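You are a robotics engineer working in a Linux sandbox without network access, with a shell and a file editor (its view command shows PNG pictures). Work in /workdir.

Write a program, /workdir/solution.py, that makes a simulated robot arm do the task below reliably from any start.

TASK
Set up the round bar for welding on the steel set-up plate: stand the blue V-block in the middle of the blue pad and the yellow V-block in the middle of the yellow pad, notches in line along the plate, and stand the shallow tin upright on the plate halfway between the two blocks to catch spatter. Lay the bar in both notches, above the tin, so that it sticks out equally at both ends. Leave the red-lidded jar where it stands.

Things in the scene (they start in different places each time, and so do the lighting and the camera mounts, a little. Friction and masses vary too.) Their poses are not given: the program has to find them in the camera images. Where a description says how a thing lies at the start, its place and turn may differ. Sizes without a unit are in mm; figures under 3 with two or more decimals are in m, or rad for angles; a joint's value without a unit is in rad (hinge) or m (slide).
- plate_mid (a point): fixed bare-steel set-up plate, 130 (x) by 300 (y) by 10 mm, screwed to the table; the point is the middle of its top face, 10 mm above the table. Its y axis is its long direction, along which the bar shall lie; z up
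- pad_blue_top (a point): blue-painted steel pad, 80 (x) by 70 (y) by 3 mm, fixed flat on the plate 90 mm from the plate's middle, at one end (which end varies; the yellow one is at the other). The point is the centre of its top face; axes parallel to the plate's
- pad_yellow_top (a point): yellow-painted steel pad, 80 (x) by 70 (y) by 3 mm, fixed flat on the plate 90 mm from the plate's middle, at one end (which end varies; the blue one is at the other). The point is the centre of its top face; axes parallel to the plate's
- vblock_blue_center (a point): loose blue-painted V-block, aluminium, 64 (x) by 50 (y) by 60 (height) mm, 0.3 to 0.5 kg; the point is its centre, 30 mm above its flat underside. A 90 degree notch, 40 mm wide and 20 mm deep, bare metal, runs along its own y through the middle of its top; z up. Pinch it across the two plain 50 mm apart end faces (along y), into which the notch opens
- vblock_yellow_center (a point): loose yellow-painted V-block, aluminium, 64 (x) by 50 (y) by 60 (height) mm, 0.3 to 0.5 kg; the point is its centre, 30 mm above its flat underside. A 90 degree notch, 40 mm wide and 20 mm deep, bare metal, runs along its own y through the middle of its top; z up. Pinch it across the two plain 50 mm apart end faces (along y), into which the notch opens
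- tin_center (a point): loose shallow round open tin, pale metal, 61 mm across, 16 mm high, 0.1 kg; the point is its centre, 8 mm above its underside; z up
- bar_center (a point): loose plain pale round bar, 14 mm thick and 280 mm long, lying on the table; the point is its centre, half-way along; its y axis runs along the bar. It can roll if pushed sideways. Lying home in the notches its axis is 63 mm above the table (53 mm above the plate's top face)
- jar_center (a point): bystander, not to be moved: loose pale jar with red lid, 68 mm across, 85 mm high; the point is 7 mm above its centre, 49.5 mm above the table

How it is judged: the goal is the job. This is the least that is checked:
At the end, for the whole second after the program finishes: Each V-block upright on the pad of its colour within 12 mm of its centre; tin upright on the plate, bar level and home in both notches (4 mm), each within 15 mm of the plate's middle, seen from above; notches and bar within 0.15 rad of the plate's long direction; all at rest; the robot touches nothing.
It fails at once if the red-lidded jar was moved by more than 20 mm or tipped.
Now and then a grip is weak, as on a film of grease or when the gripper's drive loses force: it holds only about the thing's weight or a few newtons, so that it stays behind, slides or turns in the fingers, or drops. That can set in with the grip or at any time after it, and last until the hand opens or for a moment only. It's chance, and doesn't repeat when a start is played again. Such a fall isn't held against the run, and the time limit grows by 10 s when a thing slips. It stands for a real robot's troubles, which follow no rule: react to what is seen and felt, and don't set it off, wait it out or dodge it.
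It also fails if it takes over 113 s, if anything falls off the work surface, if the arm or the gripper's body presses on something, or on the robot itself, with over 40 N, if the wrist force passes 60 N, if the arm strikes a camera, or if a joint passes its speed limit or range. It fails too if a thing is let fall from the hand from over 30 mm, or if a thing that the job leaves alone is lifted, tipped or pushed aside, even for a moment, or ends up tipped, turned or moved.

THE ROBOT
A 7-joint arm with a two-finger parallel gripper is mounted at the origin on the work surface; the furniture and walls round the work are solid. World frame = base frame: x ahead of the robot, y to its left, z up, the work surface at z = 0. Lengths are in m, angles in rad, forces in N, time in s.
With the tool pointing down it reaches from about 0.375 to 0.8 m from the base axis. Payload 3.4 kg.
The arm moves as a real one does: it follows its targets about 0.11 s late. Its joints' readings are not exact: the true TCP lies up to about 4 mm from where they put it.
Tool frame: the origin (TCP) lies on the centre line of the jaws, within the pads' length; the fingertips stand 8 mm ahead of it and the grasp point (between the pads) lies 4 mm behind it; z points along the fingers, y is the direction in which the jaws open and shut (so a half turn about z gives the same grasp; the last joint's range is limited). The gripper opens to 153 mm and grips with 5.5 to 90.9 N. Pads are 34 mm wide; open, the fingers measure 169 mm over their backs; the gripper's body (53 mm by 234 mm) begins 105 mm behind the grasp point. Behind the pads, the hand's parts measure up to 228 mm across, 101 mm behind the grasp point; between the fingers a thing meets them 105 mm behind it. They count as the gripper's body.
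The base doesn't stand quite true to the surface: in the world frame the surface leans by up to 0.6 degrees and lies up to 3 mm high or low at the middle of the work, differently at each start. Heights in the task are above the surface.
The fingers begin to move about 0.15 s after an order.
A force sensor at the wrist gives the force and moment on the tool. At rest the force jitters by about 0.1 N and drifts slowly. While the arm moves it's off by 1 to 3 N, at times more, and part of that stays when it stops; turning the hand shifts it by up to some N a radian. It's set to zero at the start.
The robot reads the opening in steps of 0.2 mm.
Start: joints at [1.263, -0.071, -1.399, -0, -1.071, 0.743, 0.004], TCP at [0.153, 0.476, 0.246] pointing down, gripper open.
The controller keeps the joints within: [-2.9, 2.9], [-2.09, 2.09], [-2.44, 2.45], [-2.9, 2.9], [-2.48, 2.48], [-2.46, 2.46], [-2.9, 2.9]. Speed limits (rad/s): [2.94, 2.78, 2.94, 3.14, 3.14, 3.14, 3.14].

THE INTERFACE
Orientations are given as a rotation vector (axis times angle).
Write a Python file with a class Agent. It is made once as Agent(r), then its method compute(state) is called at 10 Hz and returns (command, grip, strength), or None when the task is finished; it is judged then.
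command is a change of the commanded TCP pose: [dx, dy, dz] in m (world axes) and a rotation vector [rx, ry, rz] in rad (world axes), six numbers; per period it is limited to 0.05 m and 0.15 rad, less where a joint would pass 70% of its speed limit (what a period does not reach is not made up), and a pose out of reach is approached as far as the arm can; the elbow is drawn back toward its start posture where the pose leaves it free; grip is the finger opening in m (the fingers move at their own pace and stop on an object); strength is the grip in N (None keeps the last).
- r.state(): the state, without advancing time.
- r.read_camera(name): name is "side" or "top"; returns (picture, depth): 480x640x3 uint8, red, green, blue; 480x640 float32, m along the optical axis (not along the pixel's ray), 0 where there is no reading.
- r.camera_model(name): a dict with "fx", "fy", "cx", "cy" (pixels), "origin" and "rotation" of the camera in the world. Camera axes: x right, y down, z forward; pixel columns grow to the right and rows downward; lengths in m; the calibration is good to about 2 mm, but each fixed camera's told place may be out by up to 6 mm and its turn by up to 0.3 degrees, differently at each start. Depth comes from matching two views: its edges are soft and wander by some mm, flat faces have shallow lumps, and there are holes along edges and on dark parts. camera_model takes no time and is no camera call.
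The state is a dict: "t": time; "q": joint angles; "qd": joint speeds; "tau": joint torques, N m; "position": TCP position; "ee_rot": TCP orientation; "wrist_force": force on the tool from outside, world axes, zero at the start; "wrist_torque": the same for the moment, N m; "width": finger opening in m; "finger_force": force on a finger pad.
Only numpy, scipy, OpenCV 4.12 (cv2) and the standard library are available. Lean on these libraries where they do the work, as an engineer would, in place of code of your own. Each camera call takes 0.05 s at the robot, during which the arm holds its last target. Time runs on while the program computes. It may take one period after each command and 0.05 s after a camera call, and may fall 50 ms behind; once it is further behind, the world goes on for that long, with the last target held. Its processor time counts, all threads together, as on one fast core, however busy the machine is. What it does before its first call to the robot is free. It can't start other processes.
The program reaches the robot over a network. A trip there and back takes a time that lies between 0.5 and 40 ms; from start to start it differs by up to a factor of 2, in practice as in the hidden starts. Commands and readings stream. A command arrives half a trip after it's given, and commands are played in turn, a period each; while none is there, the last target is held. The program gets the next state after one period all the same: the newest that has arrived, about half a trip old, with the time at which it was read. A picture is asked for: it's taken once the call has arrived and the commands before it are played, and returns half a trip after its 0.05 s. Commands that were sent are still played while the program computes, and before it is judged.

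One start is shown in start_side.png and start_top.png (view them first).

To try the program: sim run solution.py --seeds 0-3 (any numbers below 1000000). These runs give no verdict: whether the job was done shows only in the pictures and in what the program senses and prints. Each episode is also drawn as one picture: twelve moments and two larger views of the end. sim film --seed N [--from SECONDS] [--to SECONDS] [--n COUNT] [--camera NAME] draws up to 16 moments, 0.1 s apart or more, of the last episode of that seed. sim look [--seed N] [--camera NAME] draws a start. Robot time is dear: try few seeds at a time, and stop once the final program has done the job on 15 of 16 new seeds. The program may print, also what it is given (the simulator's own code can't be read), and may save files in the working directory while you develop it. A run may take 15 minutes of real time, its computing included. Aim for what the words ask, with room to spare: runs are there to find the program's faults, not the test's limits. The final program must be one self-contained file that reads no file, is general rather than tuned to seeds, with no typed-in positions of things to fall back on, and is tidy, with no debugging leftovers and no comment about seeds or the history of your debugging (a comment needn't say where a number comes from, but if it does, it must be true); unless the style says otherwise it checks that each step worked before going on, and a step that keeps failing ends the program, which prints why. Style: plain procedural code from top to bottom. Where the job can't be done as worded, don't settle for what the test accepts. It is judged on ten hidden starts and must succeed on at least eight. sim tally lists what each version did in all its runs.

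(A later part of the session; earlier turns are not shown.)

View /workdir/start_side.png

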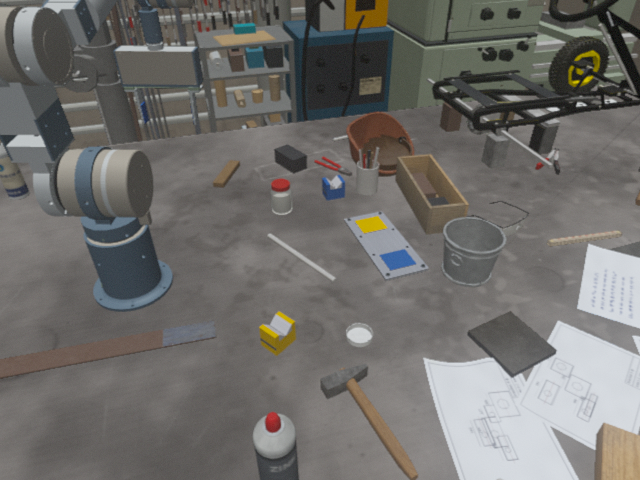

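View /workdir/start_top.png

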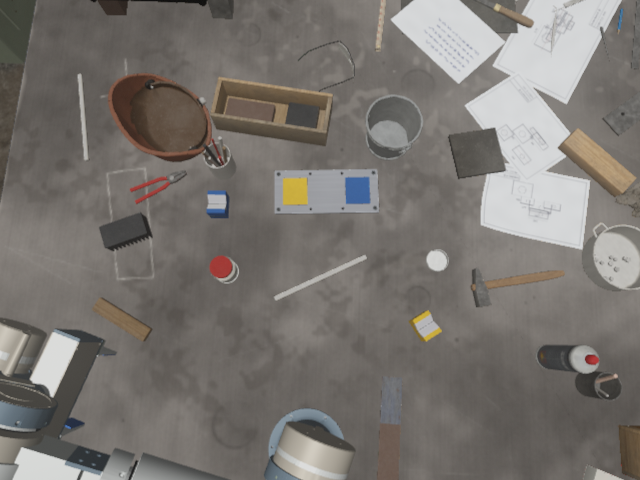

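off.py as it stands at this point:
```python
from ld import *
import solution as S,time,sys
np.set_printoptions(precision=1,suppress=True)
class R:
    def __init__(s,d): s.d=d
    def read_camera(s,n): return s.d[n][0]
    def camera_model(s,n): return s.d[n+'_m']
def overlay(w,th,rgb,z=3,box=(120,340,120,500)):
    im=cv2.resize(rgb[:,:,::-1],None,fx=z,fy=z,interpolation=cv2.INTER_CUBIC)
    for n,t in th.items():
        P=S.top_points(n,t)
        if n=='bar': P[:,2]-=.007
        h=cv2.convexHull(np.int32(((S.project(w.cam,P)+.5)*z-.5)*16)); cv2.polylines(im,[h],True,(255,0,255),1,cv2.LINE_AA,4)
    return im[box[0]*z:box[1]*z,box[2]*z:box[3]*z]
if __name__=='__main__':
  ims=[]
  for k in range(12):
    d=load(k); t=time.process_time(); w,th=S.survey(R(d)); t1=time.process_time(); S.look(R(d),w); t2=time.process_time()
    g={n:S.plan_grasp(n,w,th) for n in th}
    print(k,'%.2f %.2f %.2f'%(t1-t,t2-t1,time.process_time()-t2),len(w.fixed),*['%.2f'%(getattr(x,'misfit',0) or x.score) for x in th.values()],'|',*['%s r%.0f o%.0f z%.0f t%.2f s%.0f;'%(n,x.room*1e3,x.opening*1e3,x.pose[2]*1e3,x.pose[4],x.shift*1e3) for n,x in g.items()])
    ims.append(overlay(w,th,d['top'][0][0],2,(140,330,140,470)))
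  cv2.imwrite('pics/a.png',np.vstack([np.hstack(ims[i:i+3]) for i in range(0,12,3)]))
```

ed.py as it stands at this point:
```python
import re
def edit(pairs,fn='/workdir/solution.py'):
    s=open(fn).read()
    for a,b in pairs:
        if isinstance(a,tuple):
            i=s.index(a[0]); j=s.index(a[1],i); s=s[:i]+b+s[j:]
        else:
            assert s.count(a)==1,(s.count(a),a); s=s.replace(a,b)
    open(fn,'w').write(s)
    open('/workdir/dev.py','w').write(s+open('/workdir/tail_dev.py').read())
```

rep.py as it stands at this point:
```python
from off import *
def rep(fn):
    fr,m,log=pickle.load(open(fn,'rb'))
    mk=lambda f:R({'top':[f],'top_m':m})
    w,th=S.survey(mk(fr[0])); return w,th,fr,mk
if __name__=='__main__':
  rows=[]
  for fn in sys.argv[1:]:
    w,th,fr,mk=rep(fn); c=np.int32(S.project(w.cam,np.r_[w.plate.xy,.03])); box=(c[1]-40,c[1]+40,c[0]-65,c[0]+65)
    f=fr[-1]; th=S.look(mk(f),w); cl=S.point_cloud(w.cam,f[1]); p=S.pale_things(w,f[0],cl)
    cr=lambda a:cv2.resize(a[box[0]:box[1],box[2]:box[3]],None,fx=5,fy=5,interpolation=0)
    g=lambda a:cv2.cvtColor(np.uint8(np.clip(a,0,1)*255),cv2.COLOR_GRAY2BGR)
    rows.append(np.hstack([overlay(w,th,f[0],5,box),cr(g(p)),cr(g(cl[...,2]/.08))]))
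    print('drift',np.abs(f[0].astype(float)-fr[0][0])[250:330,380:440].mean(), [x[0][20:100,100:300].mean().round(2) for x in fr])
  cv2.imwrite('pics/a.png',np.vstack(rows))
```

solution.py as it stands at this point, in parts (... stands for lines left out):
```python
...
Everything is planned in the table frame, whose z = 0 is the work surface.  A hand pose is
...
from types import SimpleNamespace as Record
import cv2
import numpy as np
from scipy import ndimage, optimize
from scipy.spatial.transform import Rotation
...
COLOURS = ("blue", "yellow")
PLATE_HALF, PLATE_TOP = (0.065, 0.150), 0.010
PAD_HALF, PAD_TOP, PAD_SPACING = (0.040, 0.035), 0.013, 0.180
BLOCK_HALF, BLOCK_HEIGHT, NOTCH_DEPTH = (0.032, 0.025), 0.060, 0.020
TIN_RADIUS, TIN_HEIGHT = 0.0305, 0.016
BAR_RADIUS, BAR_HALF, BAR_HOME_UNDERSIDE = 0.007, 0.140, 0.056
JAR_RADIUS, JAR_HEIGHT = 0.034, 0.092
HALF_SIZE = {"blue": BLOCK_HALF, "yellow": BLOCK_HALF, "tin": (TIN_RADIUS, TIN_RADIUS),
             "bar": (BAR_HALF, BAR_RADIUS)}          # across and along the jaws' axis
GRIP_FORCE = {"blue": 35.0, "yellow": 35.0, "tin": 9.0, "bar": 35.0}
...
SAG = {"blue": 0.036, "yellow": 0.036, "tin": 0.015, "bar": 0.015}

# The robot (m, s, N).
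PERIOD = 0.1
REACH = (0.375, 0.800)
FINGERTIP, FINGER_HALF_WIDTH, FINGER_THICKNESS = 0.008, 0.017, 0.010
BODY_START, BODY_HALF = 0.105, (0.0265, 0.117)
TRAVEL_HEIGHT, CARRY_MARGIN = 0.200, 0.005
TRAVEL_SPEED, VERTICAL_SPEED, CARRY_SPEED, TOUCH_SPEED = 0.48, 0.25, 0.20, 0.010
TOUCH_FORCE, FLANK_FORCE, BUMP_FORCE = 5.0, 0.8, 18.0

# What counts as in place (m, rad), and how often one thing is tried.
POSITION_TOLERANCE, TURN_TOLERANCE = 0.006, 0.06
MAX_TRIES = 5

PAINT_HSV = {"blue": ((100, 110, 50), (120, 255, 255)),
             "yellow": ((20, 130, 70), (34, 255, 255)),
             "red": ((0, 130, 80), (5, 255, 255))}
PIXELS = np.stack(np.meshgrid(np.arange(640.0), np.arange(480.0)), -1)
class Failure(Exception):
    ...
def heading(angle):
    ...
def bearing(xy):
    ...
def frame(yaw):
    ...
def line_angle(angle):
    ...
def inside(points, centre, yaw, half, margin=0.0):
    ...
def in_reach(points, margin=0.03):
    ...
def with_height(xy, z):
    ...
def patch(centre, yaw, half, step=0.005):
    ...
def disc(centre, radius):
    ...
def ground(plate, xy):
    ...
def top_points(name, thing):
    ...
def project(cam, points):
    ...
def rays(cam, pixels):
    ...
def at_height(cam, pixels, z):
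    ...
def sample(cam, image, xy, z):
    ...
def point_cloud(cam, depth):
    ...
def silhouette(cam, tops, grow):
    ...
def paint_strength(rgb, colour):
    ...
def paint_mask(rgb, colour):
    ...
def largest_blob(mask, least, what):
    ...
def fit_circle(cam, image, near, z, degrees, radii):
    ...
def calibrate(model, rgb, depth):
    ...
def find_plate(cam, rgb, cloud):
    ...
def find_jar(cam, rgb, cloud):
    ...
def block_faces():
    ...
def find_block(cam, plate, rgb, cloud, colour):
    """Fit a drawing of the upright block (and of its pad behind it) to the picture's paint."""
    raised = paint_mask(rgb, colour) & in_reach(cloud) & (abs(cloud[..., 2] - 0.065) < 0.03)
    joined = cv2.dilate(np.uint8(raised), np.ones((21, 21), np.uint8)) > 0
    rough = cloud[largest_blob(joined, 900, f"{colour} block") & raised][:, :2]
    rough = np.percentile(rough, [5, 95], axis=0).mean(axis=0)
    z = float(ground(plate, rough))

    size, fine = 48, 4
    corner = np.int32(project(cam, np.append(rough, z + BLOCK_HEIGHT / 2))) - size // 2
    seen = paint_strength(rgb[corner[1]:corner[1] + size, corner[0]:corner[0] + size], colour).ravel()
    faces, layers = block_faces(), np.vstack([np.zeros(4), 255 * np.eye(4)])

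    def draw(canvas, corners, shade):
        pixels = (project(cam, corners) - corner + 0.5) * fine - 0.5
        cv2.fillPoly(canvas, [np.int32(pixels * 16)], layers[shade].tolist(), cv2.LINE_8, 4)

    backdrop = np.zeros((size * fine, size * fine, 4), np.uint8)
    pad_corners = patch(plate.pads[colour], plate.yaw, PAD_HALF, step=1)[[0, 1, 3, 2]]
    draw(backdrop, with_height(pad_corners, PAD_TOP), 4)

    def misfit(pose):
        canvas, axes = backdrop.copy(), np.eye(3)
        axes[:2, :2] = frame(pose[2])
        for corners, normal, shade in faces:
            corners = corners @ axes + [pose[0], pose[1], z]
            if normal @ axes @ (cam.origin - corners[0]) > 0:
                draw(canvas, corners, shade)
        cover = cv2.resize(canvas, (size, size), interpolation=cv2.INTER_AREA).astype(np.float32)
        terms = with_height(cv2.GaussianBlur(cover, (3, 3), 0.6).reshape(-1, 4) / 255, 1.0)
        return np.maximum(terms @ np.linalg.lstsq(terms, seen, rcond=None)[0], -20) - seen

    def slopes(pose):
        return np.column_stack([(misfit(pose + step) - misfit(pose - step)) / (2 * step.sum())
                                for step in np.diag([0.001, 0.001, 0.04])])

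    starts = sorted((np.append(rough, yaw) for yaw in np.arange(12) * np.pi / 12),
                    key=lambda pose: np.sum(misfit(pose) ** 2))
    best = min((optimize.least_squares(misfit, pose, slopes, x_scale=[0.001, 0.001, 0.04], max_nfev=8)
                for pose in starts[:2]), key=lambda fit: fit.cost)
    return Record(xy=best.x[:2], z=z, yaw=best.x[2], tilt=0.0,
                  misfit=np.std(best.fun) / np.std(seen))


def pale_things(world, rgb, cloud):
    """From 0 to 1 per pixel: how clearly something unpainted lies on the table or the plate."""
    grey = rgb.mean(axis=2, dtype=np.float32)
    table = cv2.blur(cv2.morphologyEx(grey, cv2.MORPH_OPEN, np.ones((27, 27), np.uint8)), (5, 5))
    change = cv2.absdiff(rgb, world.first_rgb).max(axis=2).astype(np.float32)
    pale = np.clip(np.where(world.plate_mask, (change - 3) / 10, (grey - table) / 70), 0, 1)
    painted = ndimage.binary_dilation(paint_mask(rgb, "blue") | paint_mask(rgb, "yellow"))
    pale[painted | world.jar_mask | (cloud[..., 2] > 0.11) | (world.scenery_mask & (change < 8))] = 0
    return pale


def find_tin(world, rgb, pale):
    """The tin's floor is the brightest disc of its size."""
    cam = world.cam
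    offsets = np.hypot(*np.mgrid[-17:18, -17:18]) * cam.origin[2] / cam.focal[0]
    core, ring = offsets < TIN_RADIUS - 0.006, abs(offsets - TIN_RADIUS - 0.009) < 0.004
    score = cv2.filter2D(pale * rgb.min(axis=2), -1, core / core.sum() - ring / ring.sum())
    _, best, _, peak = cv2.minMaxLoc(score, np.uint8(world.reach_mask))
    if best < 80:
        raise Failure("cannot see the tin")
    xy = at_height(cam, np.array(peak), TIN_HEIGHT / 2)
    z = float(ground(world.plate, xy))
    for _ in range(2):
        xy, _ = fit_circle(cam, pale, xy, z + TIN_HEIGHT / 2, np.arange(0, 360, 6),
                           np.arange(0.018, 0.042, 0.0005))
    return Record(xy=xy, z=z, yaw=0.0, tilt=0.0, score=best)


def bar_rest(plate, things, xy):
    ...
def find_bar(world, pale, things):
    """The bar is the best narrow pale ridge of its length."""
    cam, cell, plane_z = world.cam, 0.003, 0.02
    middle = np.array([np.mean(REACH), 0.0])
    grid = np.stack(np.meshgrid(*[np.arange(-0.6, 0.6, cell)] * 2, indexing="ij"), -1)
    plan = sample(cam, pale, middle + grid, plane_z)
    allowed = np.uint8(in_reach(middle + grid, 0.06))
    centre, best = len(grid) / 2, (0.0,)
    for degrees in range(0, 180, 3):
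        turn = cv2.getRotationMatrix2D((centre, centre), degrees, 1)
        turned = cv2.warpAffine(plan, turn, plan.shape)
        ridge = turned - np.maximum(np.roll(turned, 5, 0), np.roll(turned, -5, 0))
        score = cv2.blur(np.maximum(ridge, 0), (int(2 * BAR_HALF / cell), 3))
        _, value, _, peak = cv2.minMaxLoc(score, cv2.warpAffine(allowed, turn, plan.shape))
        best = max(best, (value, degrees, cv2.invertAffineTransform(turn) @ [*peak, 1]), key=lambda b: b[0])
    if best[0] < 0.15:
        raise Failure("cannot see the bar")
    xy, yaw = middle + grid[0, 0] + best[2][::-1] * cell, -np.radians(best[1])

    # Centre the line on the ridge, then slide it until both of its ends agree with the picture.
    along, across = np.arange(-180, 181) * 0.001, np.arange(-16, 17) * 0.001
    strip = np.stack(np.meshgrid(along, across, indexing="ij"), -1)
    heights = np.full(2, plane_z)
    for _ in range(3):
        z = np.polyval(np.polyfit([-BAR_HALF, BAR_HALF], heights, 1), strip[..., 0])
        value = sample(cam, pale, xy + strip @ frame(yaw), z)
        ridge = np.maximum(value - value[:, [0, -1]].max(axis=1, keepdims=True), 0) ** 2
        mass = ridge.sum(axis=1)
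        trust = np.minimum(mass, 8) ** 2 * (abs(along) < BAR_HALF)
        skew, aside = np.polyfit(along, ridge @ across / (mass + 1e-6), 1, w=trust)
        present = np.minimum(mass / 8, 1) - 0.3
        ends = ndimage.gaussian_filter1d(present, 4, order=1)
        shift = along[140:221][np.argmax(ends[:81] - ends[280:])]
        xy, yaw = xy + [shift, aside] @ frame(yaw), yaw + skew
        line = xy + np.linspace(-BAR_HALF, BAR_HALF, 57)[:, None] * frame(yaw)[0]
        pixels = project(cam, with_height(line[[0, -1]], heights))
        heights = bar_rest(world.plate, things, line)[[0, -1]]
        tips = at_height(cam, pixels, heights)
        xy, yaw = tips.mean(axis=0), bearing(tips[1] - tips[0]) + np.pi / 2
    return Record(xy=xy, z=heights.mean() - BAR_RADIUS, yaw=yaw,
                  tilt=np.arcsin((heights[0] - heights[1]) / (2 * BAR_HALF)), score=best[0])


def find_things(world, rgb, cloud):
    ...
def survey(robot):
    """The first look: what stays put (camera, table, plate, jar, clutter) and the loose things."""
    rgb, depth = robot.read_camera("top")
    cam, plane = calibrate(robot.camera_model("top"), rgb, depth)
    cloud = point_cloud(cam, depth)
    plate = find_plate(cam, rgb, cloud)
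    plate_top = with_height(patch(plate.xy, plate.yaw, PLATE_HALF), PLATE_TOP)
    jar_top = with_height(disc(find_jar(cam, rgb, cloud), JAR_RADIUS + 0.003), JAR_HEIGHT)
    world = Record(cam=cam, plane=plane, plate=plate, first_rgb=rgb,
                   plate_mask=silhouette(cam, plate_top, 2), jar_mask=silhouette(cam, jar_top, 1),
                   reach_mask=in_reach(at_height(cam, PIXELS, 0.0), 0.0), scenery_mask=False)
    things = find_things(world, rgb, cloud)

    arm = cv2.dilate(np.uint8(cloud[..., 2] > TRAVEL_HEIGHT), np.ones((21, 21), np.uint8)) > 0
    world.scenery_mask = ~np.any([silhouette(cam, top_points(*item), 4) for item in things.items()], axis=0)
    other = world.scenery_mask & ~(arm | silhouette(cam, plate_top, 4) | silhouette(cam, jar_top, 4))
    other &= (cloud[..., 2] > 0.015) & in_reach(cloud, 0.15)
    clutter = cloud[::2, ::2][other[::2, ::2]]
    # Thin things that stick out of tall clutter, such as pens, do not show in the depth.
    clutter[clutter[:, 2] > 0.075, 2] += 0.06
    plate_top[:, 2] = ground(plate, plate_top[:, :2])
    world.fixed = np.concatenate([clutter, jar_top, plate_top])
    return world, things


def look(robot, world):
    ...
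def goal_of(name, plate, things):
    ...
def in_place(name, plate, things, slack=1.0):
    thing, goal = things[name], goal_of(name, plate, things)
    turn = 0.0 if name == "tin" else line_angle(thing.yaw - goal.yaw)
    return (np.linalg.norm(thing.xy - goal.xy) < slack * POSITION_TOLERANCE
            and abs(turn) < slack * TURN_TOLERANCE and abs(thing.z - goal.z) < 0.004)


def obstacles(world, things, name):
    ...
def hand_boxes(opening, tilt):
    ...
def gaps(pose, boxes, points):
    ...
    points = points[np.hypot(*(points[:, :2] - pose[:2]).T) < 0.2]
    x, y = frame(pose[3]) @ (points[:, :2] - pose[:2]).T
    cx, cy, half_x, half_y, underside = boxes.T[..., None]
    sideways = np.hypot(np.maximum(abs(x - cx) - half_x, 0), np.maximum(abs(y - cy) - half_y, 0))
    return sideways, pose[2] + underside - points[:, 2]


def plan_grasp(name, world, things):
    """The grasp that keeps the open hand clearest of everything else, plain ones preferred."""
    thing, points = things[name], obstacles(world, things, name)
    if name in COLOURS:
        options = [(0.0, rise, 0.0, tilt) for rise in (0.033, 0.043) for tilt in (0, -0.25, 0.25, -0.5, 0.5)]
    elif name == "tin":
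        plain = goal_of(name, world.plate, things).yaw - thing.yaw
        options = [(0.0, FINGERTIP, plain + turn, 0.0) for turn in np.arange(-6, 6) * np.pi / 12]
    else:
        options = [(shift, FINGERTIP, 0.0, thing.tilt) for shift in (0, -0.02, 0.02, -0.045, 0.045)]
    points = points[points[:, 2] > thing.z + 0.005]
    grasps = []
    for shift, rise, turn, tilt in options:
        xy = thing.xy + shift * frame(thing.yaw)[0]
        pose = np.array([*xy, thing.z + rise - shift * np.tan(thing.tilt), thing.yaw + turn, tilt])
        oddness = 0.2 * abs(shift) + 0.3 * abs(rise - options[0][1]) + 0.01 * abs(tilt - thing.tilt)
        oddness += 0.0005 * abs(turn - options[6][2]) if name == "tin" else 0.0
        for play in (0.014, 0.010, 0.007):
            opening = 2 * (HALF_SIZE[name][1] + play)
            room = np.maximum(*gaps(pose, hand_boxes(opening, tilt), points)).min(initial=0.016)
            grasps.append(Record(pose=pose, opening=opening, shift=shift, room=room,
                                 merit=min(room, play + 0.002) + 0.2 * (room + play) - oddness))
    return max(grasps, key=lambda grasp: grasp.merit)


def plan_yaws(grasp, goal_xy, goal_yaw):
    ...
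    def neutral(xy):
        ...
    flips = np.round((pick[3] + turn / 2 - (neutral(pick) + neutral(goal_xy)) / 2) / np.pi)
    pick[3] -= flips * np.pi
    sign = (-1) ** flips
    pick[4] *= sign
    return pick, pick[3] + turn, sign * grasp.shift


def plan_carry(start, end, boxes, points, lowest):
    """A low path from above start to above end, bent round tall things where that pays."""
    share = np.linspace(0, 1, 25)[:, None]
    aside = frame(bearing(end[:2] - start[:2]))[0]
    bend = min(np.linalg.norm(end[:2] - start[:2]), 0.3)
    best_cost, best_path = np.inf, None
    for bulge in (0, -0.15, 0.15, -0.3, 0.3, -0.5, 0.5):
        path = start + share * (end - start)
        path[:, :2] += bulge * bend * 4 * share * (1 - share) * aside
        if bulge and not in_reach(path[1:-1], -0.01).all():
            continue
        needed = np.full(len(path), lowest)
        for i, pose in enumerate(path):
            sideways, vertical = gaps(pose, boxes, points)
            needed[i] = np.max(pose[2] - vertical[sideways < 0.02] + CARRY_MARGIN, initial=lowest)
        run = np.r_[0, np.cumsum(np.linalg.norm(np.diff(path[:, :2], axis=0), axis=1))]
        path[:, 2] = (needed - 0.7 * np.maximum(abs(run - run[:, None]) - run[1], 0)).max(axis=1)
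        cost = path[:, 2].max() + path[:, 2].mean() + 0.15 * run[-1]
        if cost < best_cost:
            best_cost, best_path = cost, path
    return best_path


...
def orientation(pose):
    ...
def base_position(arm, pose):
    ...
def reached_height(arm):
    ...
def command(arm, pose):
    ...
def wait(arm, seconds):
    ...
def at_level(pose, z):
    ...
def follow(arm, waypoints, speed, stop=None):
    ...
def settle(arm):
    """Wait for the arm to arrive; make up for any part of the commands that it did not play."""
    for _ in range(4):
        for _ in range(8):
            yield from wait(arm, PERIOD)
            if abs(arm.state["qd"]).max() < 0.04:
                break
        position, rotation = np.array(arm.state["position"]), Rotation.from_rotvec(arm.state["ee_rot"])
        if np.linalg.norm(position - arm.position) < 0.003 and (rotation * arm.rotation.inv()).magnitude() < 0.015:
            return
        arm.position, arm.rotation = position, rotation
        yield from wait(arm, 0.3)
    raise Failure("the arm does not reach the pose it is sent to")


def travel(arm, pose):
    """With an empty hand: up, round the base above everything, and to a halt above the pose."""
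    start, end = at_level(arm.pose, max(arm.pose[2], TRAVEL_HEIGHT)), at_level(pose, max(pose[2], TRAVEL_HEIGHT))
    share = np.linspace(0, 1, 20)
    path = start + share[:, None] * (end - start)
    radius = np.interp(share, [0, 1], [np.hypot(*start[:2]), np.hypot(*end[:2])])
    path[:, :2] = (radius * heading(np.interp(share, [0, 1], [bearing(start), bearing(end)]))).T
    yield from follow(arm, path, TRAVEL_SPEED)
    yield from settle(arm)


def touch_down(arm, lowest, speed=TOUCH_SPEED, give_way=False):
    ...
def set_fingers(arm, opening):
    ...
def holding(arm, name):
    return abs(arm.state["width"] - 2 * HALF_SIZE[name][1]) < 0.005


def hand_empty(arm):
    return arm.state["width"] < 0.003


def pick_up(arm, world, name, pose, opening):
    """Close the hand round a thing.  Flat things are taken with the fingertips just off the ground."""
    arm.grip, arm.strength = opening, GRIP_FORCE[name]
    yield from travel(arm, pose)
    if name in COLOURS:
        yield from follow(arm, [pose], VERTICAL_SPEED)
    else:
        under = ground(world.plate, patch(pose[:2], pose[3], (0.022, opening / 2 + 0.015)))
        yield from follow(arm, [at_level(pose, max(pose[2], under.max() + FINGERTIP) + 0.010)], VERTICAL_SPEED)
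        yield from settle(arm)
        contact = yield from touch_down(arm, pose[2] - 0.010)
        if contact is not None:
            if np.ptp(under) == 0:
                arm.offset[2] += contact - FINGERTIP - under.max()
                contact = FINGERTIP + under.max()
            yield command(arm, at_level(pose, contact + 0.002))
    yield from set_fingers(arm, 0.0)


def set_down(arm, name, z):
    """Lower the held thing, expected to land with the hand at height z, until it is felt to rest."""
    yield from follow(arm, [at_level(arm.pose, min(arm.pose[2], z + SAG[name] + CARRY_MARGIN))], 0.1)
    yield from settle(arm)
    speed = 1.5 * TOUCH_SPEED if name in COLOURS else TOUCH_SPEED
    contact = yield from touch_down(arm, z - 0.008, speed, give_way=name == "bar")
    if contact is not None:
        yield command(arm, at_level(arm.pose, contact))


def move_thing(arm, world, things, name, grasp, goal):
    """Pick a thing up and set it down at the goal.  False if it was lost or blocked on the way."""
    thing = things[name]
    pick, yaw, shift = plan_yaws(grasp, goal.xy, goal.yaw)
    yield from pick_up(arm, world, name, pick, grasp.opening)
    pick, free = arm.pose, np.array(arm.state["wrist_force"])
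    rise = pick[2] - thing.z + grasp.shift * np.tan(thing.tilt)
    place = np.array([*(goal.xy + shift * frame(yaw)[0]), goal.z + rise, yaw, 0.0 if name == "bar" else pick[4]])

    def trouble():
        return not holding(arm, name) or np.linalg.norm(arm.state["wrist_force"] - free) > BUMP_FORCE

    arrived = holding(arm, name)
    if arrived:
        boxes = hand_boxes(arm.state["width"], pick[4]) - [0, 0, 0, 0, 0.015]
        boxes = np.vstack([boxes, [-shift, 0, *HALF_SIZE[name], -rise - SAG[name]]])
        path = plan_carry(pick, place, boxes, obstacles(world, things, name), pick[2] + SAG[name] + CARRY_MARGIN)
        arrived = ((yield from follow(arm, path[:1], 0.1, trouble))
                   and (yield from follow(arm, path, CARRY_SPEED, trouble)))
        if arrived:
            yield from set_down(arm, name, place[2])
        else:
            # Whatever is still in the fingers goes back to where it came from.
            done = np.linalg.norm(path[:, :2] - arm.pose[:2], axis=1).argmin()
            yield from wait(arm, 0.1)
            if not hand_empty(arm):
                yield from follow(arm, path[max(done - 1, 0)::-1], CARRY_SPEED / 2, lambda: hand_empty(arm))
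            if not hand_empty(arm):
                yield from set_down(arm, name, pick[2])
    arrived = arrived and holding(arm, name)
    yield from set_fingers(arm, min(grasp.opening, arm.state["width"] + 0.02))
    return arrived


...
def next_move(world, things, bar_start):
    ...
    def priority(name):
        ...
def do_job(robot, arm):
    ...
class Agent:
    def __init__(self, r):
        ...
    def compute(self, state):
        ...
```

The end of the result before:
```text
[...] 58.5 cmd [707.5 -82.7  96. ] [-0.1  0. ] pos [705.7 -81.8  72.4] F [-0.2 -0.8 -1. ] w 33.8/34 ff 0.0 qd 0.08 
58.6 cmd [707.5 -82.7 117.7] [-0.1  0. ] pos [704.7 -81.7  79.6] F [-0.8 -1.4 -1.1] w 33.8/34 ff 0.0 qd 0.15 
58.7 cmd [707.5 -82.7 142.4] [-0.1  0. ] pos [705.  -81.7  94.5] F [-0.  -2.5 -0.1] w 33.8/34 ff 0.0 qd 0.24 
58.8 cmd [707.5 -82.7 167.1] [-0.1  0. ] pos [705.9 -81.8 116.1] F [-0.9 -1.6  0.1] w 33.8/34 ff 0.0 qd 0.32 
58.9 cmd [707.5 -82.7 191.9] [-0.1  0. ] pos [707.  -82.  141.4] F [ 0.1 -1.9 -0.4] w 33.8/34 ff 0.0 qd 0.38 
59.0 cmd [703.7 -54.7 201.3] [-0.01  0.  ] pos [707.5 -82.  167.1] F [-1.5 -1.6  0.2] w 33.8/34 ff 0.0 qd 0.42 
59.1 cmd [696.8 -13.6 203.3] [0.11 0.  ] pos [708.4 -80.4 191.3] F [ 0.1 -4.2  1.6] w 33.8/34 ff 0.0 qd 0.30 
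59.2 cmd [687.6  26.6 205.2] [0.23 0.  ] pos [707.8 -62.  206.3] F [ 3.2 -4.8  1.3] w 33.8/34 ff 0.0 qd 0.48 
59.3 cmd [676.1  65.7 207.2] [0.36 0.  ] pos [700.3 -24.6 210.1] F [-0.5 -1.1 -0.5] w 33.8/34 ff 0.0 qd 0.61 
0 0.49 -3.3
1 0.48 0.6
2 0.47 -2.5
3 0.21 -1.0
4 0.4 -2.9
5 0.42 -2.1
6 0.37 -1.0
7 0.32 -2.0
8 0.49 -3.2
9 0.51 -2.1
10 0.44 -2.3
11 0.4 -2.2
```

```bash
cd /workdir; python3 - <<'E'
from off import *
np.set_printoptions(precision=0,suppress=True)
d=load(1); w,th=S.survey(R(d)); m=d['side_m']
side=S.Record(origin=m['origin'],axes=Rot.from_rotvec(m['rotation']).as_matrix(),focal=np.array([m['fx'],m['fy']]),centre=np.array([m['cx'],m['cy']]))
c=w.fixed[(np.hypot(w.fixed[:,0]-.74,w.fixed[:,1]-.28)<.06)&(w.fixed[:,2]>.1)]
print(c.min(0)*1e3,c.max(0)*1e3,np.percentile(c[:,2],[25,50,75])*1e3)
for px in ((358.3,141.5),(375.5,139.5),(366.5,142)):
    r=S.rays(side,np.array(px))
    print([ (side.origin+r*(y-side.origin[1])/r[1])*1e3+[0,0,5] for y in (.26,.28,.30,.32)])
cv2.imwrite('pics/b.png',cv2.resize(d['top'][0][0][115:175,170:230,::-1],None,fx=10,fy=10,interpolation=cv2.INTER_CUBIC))
for px in ((192,130),(205,133),(200,146)): print([S.at_height(w.cam,np.array(px),z)*1e3 for z in (.1,.15)])
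E
```

View /workdir/pics/b.png

```text
[732. 253. 135.] [799. 318. 182.] [140. 146. 158.]
[array([730., 260., 167.]), array([738., 280., 156.]), array([745., 300., 145.]), array([753., 320., 134.])]
[array([789., 260., 165.]), array([797., 280., 153.]), array([806., 300., 142.]), array([815., 320., 131.])]
[array([758., 260., 161.]), array([766., 280., 149.]), array([774., 300., 138.]), array([783., 320., 127.])]
[array([810., 305.]), array([789., 292.])]
[array([801., 269.]), array([780., 258.])]
[array([764., 282.]), array([745., 270.])]
```

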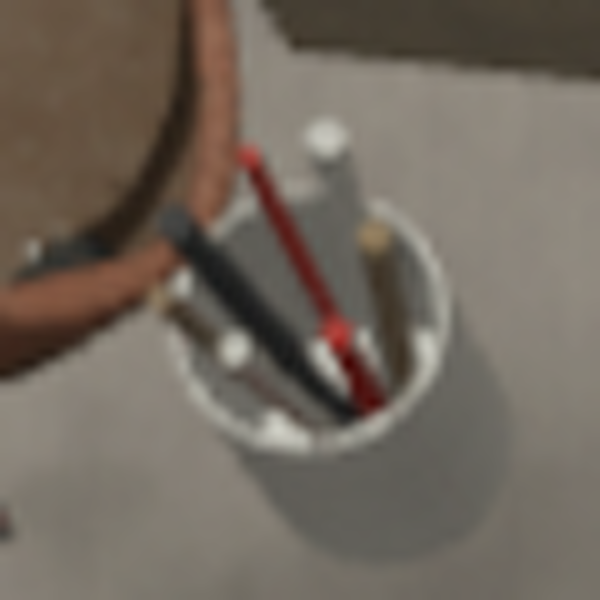

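```bash
cd /workdir; cat > e3.py <<'E'
from ed import edit
edit([
("0.075, 2] += 0.06","0.075, 2] += 0.07"),
(("# What counts as in place","PAINT_HSV"),'''# What counts as in place (m, rad), and how long to keep trying.
POSITION_TOLERANCE = {"blue": 0.006, "yellow": 0.006, "tin": 0.007, "bar": 0.006}
TURN_TOLERANCE = 0.06
MAX_TRIES = 5
LATE = 68.0     # s; from here on there is time only for corrections that matter

'''),
(("    return Record(xy=best.x[:2], z=z","def pale_things"),'''    unexplained = np.sum(best.fun ** 2) / np.sum(misfit(best.x + [1, 0, 0]) ** 2)
    if unexplained > 0.5:
        raise Failure(f"the {colour} block is not standing upright")
    return Record(xy=best.x[:2], z=z, yaw=best.x[2], tilt=0.0, misfit=unexplained)


'''),
("    score = cv2.filter2D(pale * rgb.min(axis=2), -1,","    bright = pale * rgb.min(axis=2)\n    score = cv2.filter2D(bright, -1,"),
("fit_circle(cam, pale, xy,","fit_circle(cam, bright ** 2, xy,"),
("slack * POSITION_TOLERANCE\n","slack * POSITION_TOLERANCE[name]\n"),
(("def plan_grasp","def plan_carry"),'''def clearance(pose, opening, points, above):
    """The hand's distance from whatever rises above the given height; 16 mm counts as ample."""
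    boxes = hand_boxes(opening, pose[4])
    return np.maximum(*gaps(pose, boxes, points[points[:, 2] > above + 0.005])).min(initial=0.016)


def landing_height(pose, boxes, points, margin):
    """The TCP height at which the boxes, widened by the margin, come down on a point or the table."""
    sideways, vertical = gaps(pose, boxes, points)
    return np.max(pose[2] - vertical[sideways < margin], initial=-boxes[:, 4].min())


def plain_yaw(xy):
    """The yaw at which the arm's last joint is in the middle of its range."""
    return bearing(xy) + np.pi / 2


def feasible(pose):
    wrist = pose[:2] + 0.3 * np.sin(pose[4]) * frame(pose[3])[0]
    return abs(pose[3] - plain_yaw(pose)) < 2.4 and (pose[4] == 0 or in_reach(wrist, -0.02))


def grasp_options(name, thing, goal):
    """Rows of shift across the jaws, TCP height over the underside, yaw, tilt, and a penalty."""
    if name in COLOURS:
        return [(0.0, 0.033 + extra, thing.yaw, tilt, 0.3 * extra + 0.01 * abs(tilt))
                for extra in (0, 0.010) for tilt in (0, -0.25, 0.25, -0.5, 0.5)]
    if name == "tin":
        return [(0.0, FINGERTIP, goal.yaw + turn, 0.0, 0.0) for turn in np.arange(12) * np.pi / 12]
    return [(shift, FINGERTIP, thing.yaw, thing.tilt, 0.2 * abs(shift)) for shift in (0, -0.02, 0.02, -0.045, 0.045)]


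def plan_move(name, world, things, goal):
    """The pick and place poses that keep the hand clearest of everything else, plain ones preferred."""
    thing, points, width = things[name], obstacles(world, things, name), 2 * HALF_SIZE[name][1]
    moves = []
    for shift, rise, yaw, tilt, penalty in grasp_options(name, thing, goal):
        short_turn = line_angle(goal.yaw - yaw)
        for turn in (short_turn, short_turn - np.copysign(np.pi, short_turn)):
            # Of the two ways round that the hand can take the same grasp, use the less twisted.
            flips = round((yaw + turn / 2 - (plain_yaw(thing.xy) + plain_yaw(goal.xy)) / 2) / np.pi)
            hand_yaw, sign = yaw - flips * np.pi, (-1) ** (flips % 2)
            pick = np.array([*(thing.xy + shift * frame(yaw)[0]), thing.z + rise - shift * np.tan(thing.tilt),
                             hand_yaw, sign * tilt])
            place = np.array([*(goal.xy + shift * frame(yaw + turn)[0]), goal.z + rise,
                              hand_yaw + turn, sign * (tilt - thing.tilt)])
            if not (feasible(pick) and feasible(place)):
                continue
            merit = clearance(place, width + 2 * RELEASE_PLAY, points, goal.z) - penalty - 0.0005 * abs(turn)
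            for play in (0.014, 0.010, 0.007):
                room = clearance(pick, width + 2 * play, points, thing.z)
                moves.append(Record(name=name, goal=goal, pick=pick, place=place, shift=sign * shift,
                                    opening=width + 2 * play, room=room,
                                    merit=merit + min(room, play + 0.002) + 0.2 * (room + play)))
    if not moves:
        raise Failure(f"{name}: no grasp within the arm's reach")
    return max(moves, key=lambda move: move.merit)


'''),
(("        needed = np.full(len(path), lowest)","        run = np.r_"),
'''        needed = np.array([max(landing_height(pose, boxes, points, 0.02) + CARRY_MARGIN, lowest) for pose in path])
'''),
("TRAVEL_HEIGHT, CARRY_MARGIN = 0.200, 0.005","TRAVEL_HEIGHT, CARRY_MARGIN, RELEASE_PLAY = 0.200, 0.005, 0.010"),
(("    for _ in range(4):\n        for _ in range(8):","def travel"),'''    for _ in range(3):
        for _ in range(12):
            yield from wait(arm, PERIOD)
            position, rotation = np.array(arm.state["position"]), Rotation.from_rotvec(arm.state["ee_rot"])
            if (abs(arm.state["qd"]).max() < 0.04 and np.linalg.norm(position - arm.position) < 0.003
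                    and (rotation * arm.rotation.inv()).magnitude() < 0.015):
                return
        arm.position, arm.rotation = position, rotation
        yield from wait(arm, 0.3)
    raise Failure("the arm does not reach the pose it is sent to")


'''),
(("def pick_up(","def set_down"),'''def rake_off_plate(arm, plate, opening):
    """With one fingertip on the plate, draw the bar lying against its edge out into the open."""
    jaws = heading(arm.pose[3])
    away = 0.03 * np.sign((arm.pose[:2] - plate.xy) @ jaws) * jaws
    yield from set_fingers(arm, 2 * BAR_RADIUS + 0.003)
    yield from follow(arm, [arm.pose + [*away, 0, 0, 0]], 0.04)
    yield from settle(arm)
    yield from set_fingers(arm, opening)


def pick_up(arm, world, things, move):
    """Close the hand round a thing; True if it is held.  Close to anything solid, go by touch."""
    name, pose = move.name, move.pick
    points = np.concatenate([obstacles(world, things, name), top_points(name, things[name])])
    landing = landing_height(pose, hand_boxes(move.opening, pose[4]), points, 0.008)
    arm.grip, arm.strength = move.opening, GRIP_FORCE[name]
    yield from travel(arm, pose)
    yield from follow(arm, [at_level(pose, max(pose[2], landing + 0.010))], VERTICAL_SPEED)
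    if landing + 0.010 > pose[2]:
        yield from settle(arm)
        lowest = pose[2] if name in COLOURS else pose[2] - 0.010
        contact = yield from touch_down(arm, lowest)
        if contact is not None and name == "bar" and 0.006 < contact - pose[2] < 0.014:
            yield command(arm, at_level(pose, contact + 0.001))
            yield from rake_off_plate(arm, world.plate, move.opening)
            contact = yield from touch_down(arm, lowest)
        if contact is not None:
            if contact > pose[2] + 0.014:
                yield command(arm, at_level(arm.pose, contact + 0.002))
                return False
            if abs(landing - pose[2]) < 0.001:
                # The fingertips are on the bare ground, which tells its true height.
                arm.offset[2] += contact - landing
                contact = landing
            yield command(arm, at_level(arm.pose, contact + 0.002))
    yield from set_fingers(arm, 0.0)
    return holding(arm, name)


'''),
(("def move_thing","class Agent"),'''def carry(arm, world, things, move):
    """Take the held thing to its place and lower it.  False if it was lost or blocked on the way."""
    name, start, free = move.name, arm.pose, np.array(arm.state["wrist_force"])
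    end = at_level(move.place, move.place[2] + start[2] - move.pick[2])
    load = [-move.shift, 0, *HALF_SIZE[name], move.goal.z - end[2] - SAG[name]]
    boxes = np.vstack([hand_boxes(arm.state["width"], start[4]) - [0, 0, 0, 0, 0.012], load])
    path = plan_carry(start, end, boxes, obstacles(world, things, name), start[2] + SAG[name] + CARRY_MARGIN)

    def trouble():
        return not holding(arm, name) or np.linalg.norm(arm.state["wrist_force"] - free) > BUMP_FORCE

    if (yield from follow(arm, path[:1], 0.1, trouble)) and (yield from follow(arm, path, CARRY_SPEED, trouble)):
        yield from set_down(arm, name, end[2])
        return holding(arm, name)

    # Whatever is still in the fingers goes back to where it came from.
    reached = np.linalg.norm(path[:, :2] - arm.pose[:2], axis=1).argmin()
    yield from wait(arm, 0.2)
    if not hand_empty(arm):
        yield from follow(arm, path[max(reached - 1, 0)::-1], CARRY_SPEED / 2, lambda: hand_empty(arm))
    if not hand_empty(arm):
        yield from set_down(arm, name, start[2])
    return False


# ---------------------------------------------------------------- the job

def next_move(world, things, bar_start, late):
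    """The move to make next, or None when the job is done."""
    plate = world.plate
    bar_laid = things["bar"].z > BLOCK_HEIGHT / 3
    slack = 1.6 if bar_laid or late else 1.0
    names = [name for name in (*COLOURS, "tin") if not in_place(name, plate, things, slack)]
    if names and bar_laid:
        if late:
            raise Failure(f"{names[0]}: out of place under the bar, with no time left to take the bar off")
        return plan_move("bar", world, things, bar_start)
    if not names and in_place("bar", plate, things, 1.3 if late else 1.0):
        return None

    def priority(move):
        """First what lies in the way on the plate, then what is easiest to get at."""
        on_plate = inside(things[move.name].xy, plate.xy, plate.yaw, PLATE_HALF, 0.03)
        return on_plate, round(move.room, 3), move.name != "tin"

    return max((plan_move(name, world, things, goal_of(name, plate, things)) for name in names or ["bar"]),
               key=priority)


def do_job(robot, arm):
    world, things = survey(robot)
    arm.plane, arm.offset = world.plane, np.zeros(3)
    arm.position, arm.rotation = np.array(arm.state["position"]), Rotation.from_rotvec(arm.state["ee_rot"])
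    arm.pose = parked = np.r_[arm.position, plain_yaw(arm.position), 0.0]
    bar_start, tries = things["bar"], dict.fromkeys(things, 0)

    while move := next_move(world, things, bar_start, arm.state["t"] > LATE):
        name = move.name
        tries[name] += 1
        if tries[name] > MAX_TRIES:
            raise Failure(f"{name}: still not in place after {MAX_TRIES} tries")
        held = yield from pick_up(arm, world, things, move)
        arrived = held and (yield from carry(arm, world, things, move))
        yield from set_fingers(arm, min(move.opening, arm.state["width"] + 2 * RELEASE_PLAY))
        yield from travel(arm, parked)
        things = look(robot, world)

        miss = things[name].xy - move.goal.xy
        outcome = "set down" if arrived else "slipped or was blocked" if held else "not gripped"
        print(f"{arm.state['t']:.1f} s: {name} {outcome}, {1000 * np.linalg.norm(miss):.1f} mm from its place")
        # The jaws centre what they hold, so a small miss along them is an error of the calibration.
        if arrived and name != "bar" and np.linalg.norm(miss) < 0.015:
            jaws = heading(move.place[3])
            arm.offset[:2] -= 0.8 * (miss @ jaws) * jaws
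    print("Done: blocks, tin and bar are all seen in place.")


'''),
])
E
python3 e3.py; python3 - <<'E'
from off import *
from rep import rep
for k in range(12):
    d=load(k); w,th=S.survey(R(d)); rgb,dep=d['top'][0]; t=th['tin']
    around = np.stack(np.meshgrid(*[np.linspace(-0.036, 0.036, 73)] * 2), -1)
    v=S.sample(w.cam,rgb.mean(2).astype('f'),t.xy+around,.008); m=(v>(v.max()+110)/2+10)&(np.linalg.norm(around,axis=2)<.034)
    u=(t.xy-w.cam.origin[:2]); t0=time.process_time()
    g={n:S.plan_move(n,w,th,S.goal_of(n,w.plate,th) if n!='bar' else S.Record(xy=w.plate.xy,z=.056,yaw=w.plate.yaw+np.pi/2)) for n in th}
    print(k,(around[m].mean(0)@u/np.linalg.norm(u)*1e3).round(1),'%.2f'%(time.process_time()-t0),'%.2f %.2f'%(th['blue'].misfit,th['yellow'].misfit),*['%s r%.0f m%.0f o%.0f z%.0f t%.2f y%.1f,%.1f;'%(n,x.room*1e3,x.merit*1e3,x.opening*1e3,x.pick[2]*1e3,x.pick[4],x.pick[3]-S.plain_yaw(x.pick),x.place[3]-S.plain_yaw(x.place)) for n,x in g.items()])
for fn in sorted(glob.glob('runs/*.pkl'))[1:]:
    w,th,fr,mk=rep(fn); o=[]
    for f in fr[-2:]:
        th=S.look(mk(f),w); o+=[(th['tin'].xy-w.plate.xy)@S.frame(w.plate.yaw).T*1e3,'%.2f %.2f bar %.2f'%(th['blue'].misfit,th['yellow'].misfit,th['bar'].score)]
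    print(*o)
E
```

```text
0 0.2 0.06 0.03 0.03 blue r16 m37 o78 z33 t0.00 y1.6,-0.2; yellow r16 m38 o78 z33 t0.00 y-1.7,-0.4; tin r16 m38 o89 z8 t0.00 y0.6,1.3; bar r16 m38 o42 z8 t-0.00 y1.3,1.3;
1 0.1 0.05 0.02 0.02 blue r16 m38 o78 z33 t0.00 y0.7,0.4; yellow r16 m38 o78 z33 t0.00 y0.9,0.1; tin r16 m38 o89 z8 t0.00 y-1.1,-1.3; bar r16 m37 o42 z8 t-0.00 y0.9,1.8;
2 0.4 0.04 0.04 0.04 blue r16 m38 o78 z33 t0.00 y0.1,-0.2; yellow r16 m38 o78 z33 t0.00 y-0.7,-0.4; tin r16 m38 o89 z8 t0.00 y1.7,1.3; bar r16 m38 o42 z8 t0.00 y1.7,1.3;
3 0.0 0.05 0.03 0.03 blue r16 m37 o78 z33 t0.00 y-0.9,0.2; yellow r16 m38 o78 z33 t0.00 y0.0,-0.1; tin r16 m38 o89 z8 t-0.00 y-1.1,-1.5; bar r16 m38 o42 z8 t-0.00 y-0.5,-1.5;
4 0.1 0.06 0.03 0.05 blue r16 m38 o78 z33 t0.00 y-1.2,-0.2; yellow r16 m34 o78 z33 t-0.25 y1.1,-0.5; tin r16 m38 o89 z8 t0.00 y1.8,1.2; bar r16 m38 o42 z8 t-0.00 y1.3,1.2;
5 0.3 0.05 0.04 0.03 blue r16 m38 o78 z33 t0.00 y0.3,-0.4; yellow r16 m37 o78 z33 t0.00 y1.4,-0.2; tin r16 m38 o89 z8 t-0.00 y0.8,1.3; bar r16 m38 o42 z8 t-0.00 y-1.1,-1.9;
6 0.1 0.05 0.06 0.04 blue r16 m37 o78 z33 t0.00 y-2.0,-0.1; yellow r16 m38 o78 z33 t0.00 y-1.6,0.1; tin r16 m38 o89 z8 t0.00 y-1.2,-1.6; bar r16 m38 o42 z8 t-0.00 y-1.2,-1.6;
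7 0.0 0.06 0.05 0.04 blue r16 m38 o78 z33 t0.00 y1.1,-0.1; yellow r16 m38 o78 z33 t0.00 y-0.8,-0.4; tin r16 m38 o89 z8 t0.00 y0.8,1.3; bar r16 m38 o42 z8 t-0.00 y1.5,1.3;
8 0.2 0.06 0.03 0.03 blue r16 m38 o78 z33 t0.00 y1.0,-0.0; yellow r16 m37 o78 z33 t0.00 y-1.5,0.2; tin r16 m38 o89 z8 t-0.00 y1.2,1.7; bar r16 m38 o42 z8 t-0.00 y-0.3,-1.5;
9 0.2 0.06 0.03 0.03 blue r16 m38 o78 z33 t0.00 y1.5,0.1; yellow r16 m37 o78 z33 t0.00 y-1.6,0.3; tin r16 m38 o89 z8 t-0.00 y1.1,1.8; bar r16 m38 o42 z8 t-0.00 y-0.8,-1.4;
10 0.4 0.04 0.04 0.02 blue r16 m38 o78 z33 t0.00 y-0.9,-0.2; yellow r16 m30 o78 z43 t0.00 y0.3,-0.5; tin r16 m38 o89 z8 t0.00 y0.8,1.2; bar r16 m38 o42 z8 t0.00 y1.7,1.2;
11 0.1 0.06 0.03 0.02 blue r16 m38 o78 z33 t0.00 y-1.3,-0.7; yellow r16 m37 o78 z33 t0.00 y-2.3,-0.4; tin r16 m38 o89 z8 t0.00 y-0.9,-2.1; bar r16 m38 o42 z8 t0.00 y2.0,1.0;
[1.6 0. ] 0.09 0.04 bar 0.75 [ 3.6 -0.2] 0.20 0.15 bar 0.34
[2.  1.8] 0.08 0.07 bar 0.76 [4.7 0.8] 0.17 0.16 bar 0.25
[1.6 1.2] 0.09 0.08 bar 0.69 [3.7 3.5] 0.21 0.16 bar 0.29
[-1.  -0.2] 0.10 0.09 bar 0.81 [3.1 0.3] 0.21 0.16 bar 0.37
[-10.2  -6.4] 0.09 0.06 bar 0.76 [-3.6 -1.5] 0.09 0.06 bar 0.77
[-3.8 -1.2] 0.11 0.07 bar 0.77 [-3.1 -0.4] 0.22 0.15 bar 0.35
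[ 0.5 -0.9] 0.12 0.07 bar 0.82 [-4.9 -0.7] 0.21 0.16 bar 0.28
[1.  1.9] 0.11 0.08 bar 0.74 [-0.1  2.1] 0.18 0.18 bar 0.34
[1.  0.4] 0.08 0.06 bar 0.77 [2.4 0.8] 0.19 0.14 bar 0.26
```

```bash
cd /workdir; cat > e4.py <<'E'
from ed import edit
edit([('''    for _ in range(2):
        xy, _ = fit_circle(cam, bright ** 2, xy, z + TIN_HEIGHT / 2, np.arange(0, 360, 6),
''','''    # Against the plate the tin's whole outline shows; against the table only its floor stands out.
    outline = pale if z > 0 else bright ** 2
    for _ in range(2):
        xy, _ = fit_circle(cam, outline, xy, z + TIN_HEIGHT / 2, np.arange(0, 360, 6),
''')])
E
python3 e4.py
cat > tail_sc.py <<'E'
_nm=next_move
def next_move(world,things,bar_start,late):
    m=_nm(world,things,bar_start,False)
    if m and BAD.get(m.name):
        dx,dy,z,a=BAD[m.name].pop(0); p=world.plate; F=frame(p.yaw); F=F*np.sign(F[0,0])
        print('  override',m.name)
        m=plan_move(m.name,world,things,Record(xy=p.xy+np.array([dx,dy])@F,z=z,yaw=p.yaw+a))
    if m: print('  plan',m.name,'room %.0f open %.0f shift %.0f tilt %.2f z %.0f'%(m.room*1e3,m.opening*1e3,m.shift*1e3,m.pick[4],m.pick[2]*1e3))
    return m
E
cat dev.py tail_sc.py > scA.py; echo "BAD={'blue':[(-.072,0.02,.010,.3)],'tin':[(-.074,0,.010,np.pi/2)],'bar':[(-.074,0.01,.008,np.pi/2)]}" >> scA.py
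cat dev.py tail_sc.py > scB.py; echo "BAD={'bar':[(0,.12,.056,np.pi/2),(-.050,0.0,.010,np.pi/2)]}" >> scB.py
sim run scA.py --seeds 7; sim run scB.py --seeds 2
```

```text
seed 7: stopped at 43.75 s: the force at the wrist passed 60 N (43.75 s, 1.23 s of it while the program computed)
  peaks (forces smoothed over 0.04 s; joint_speed as a share of its limit): {'wrist_N': 71.93, 'joint_speed': 0.32}
  printed:
      override blue
      plan blue room 16 open 78 shift 0 tilt 0.00 z 33
    14.5 s: blue set down, 27.3 mm from its place
      plan yellow room 16 open 78 shift 0 tilt 0.00 z 33
    22.6 s: yellow slipped or was blocked, 202.7 mm from its place
      plan yellow room 16 open 78 shift 0 tilt 0.00 z 33
          yellow(-1.3 -0.9 z13 a-0.014 q0.07)
    35.6 s: yellow set down, 1.6 mm from its place
      override tin
      plan tin room 16 open 89 shift 0 tilt 0.00 z 8
seed 7 drawn, picture: /workdir/pics/film_26_7.png
1 run
seed 2: ran (104.38 s, 2.15 s of it while the program computed)
  peaks (forces smoothed over 0.04 s; joint_speed as a share of its limit): {'wrist_N': 21.26, 'joint_speed': 0.46}
  printed:
      plan blue room 16 open 78 shift 0 tilt 0.00 z 33
          blue(-0.3 -2.6 z13 a-0.021 q0.09)
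    14.1 s: blue set down, 2.6 mm from its place
      plan yellow room 16 open 78 shift 0 tilt 0.00 z 33
          blue(-0.2 -2.5 z13 a-0.030 q0.09) yellow(-1.2 -0.1 z13 a-0.007 q0.09)
    27.3 s: yellow set down, 1.2 mm from its place
      plan tin room 16 open 89 shift 0 tilt 0.00 z 8
          blue(-0.2 -2.4 z13 a-0.024 q0.09) yellow(-1.0 0.2 z13 a0.004 q0.08) tin(2.1 -0.7 z10 a0.000 q218.99)
    43.3 s: tin set down, 2.2 mm from its place
      override bar
      plan bar room 16 open 42 shift 45 tilt 0.00 z 8
          blue(-0.3 -2.5 z13 a-0.028 q0.09) yellow(-0.6 0.2 z13 a-0.004 q0.09) tin(2.2 -0.7 z10 a0.000 q218.98)
    57.0 s: bar set down, 84.0 mm from its place
      override bar
      plan bar room 13 open 42 shift 0 tilt 0.25 z 42
          blue(-0.2 -2.8 z13 a-0.027 q0.09) yellow(-1.1 -0.2 z13 a0.004 q0.08) tin(1.6 -0.4 z10 a0.000 q218.39) bar(-51.6 3.0 z10 a-0.013 q0.57)
    71.6 s: bar set down, 2.7 mm from its place
      plan bar room 0 open 42 shift 0 tilt -0.00 z 18
          blue(-0.2 -2.6 z13 a-0.025 q0.09) yellow(-1.3 -0.2 z13 a-0.007 q0.08) tin(2.4 -0.3 z10 a0.000 q218.65) bar(-51.5 3.0 z10 a-0.014 q0.57)
    79.7 s: bar not gripped, 51.7 mm from its place
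      plan bar room 0 open 42 shift 0 tilt -0.00 z 18
          blue(-0.2 -2.8 z13 a-0.030 q0.09) yellow(-1.3 -0.4 z13 a-0.002 q0.09) tin(2.1 -0.1 z10 a0.000 q218.78) bar(-51.5 3.1 z10 a-0.014 q0.57)
    87.9 s: bar not gripped, 51.6 mm from its place
      plan bar room 0 open 42 shift 0 tilt -0.00 z 18
          blue(-1.2 -2.5 z13 a0.011 q0.21) yellow(-0.6 -0.5 z13 a-0.003 q0.17) tin(5.1 -0.6 z10 a0.000 q154.30) bar(0.5 -0.8 z56 a0.002 q0.29)
    102.8 s: bar set down, 0.8 mm from its place
    Done: blocks, tin and bar are all seen in place.
    /workdir/runs/18401268.pkl offset [ 0.4  2.2 -1. ]
seed 2 drawn, picture: /workdir/pics/film_27_2.png
1 run
```

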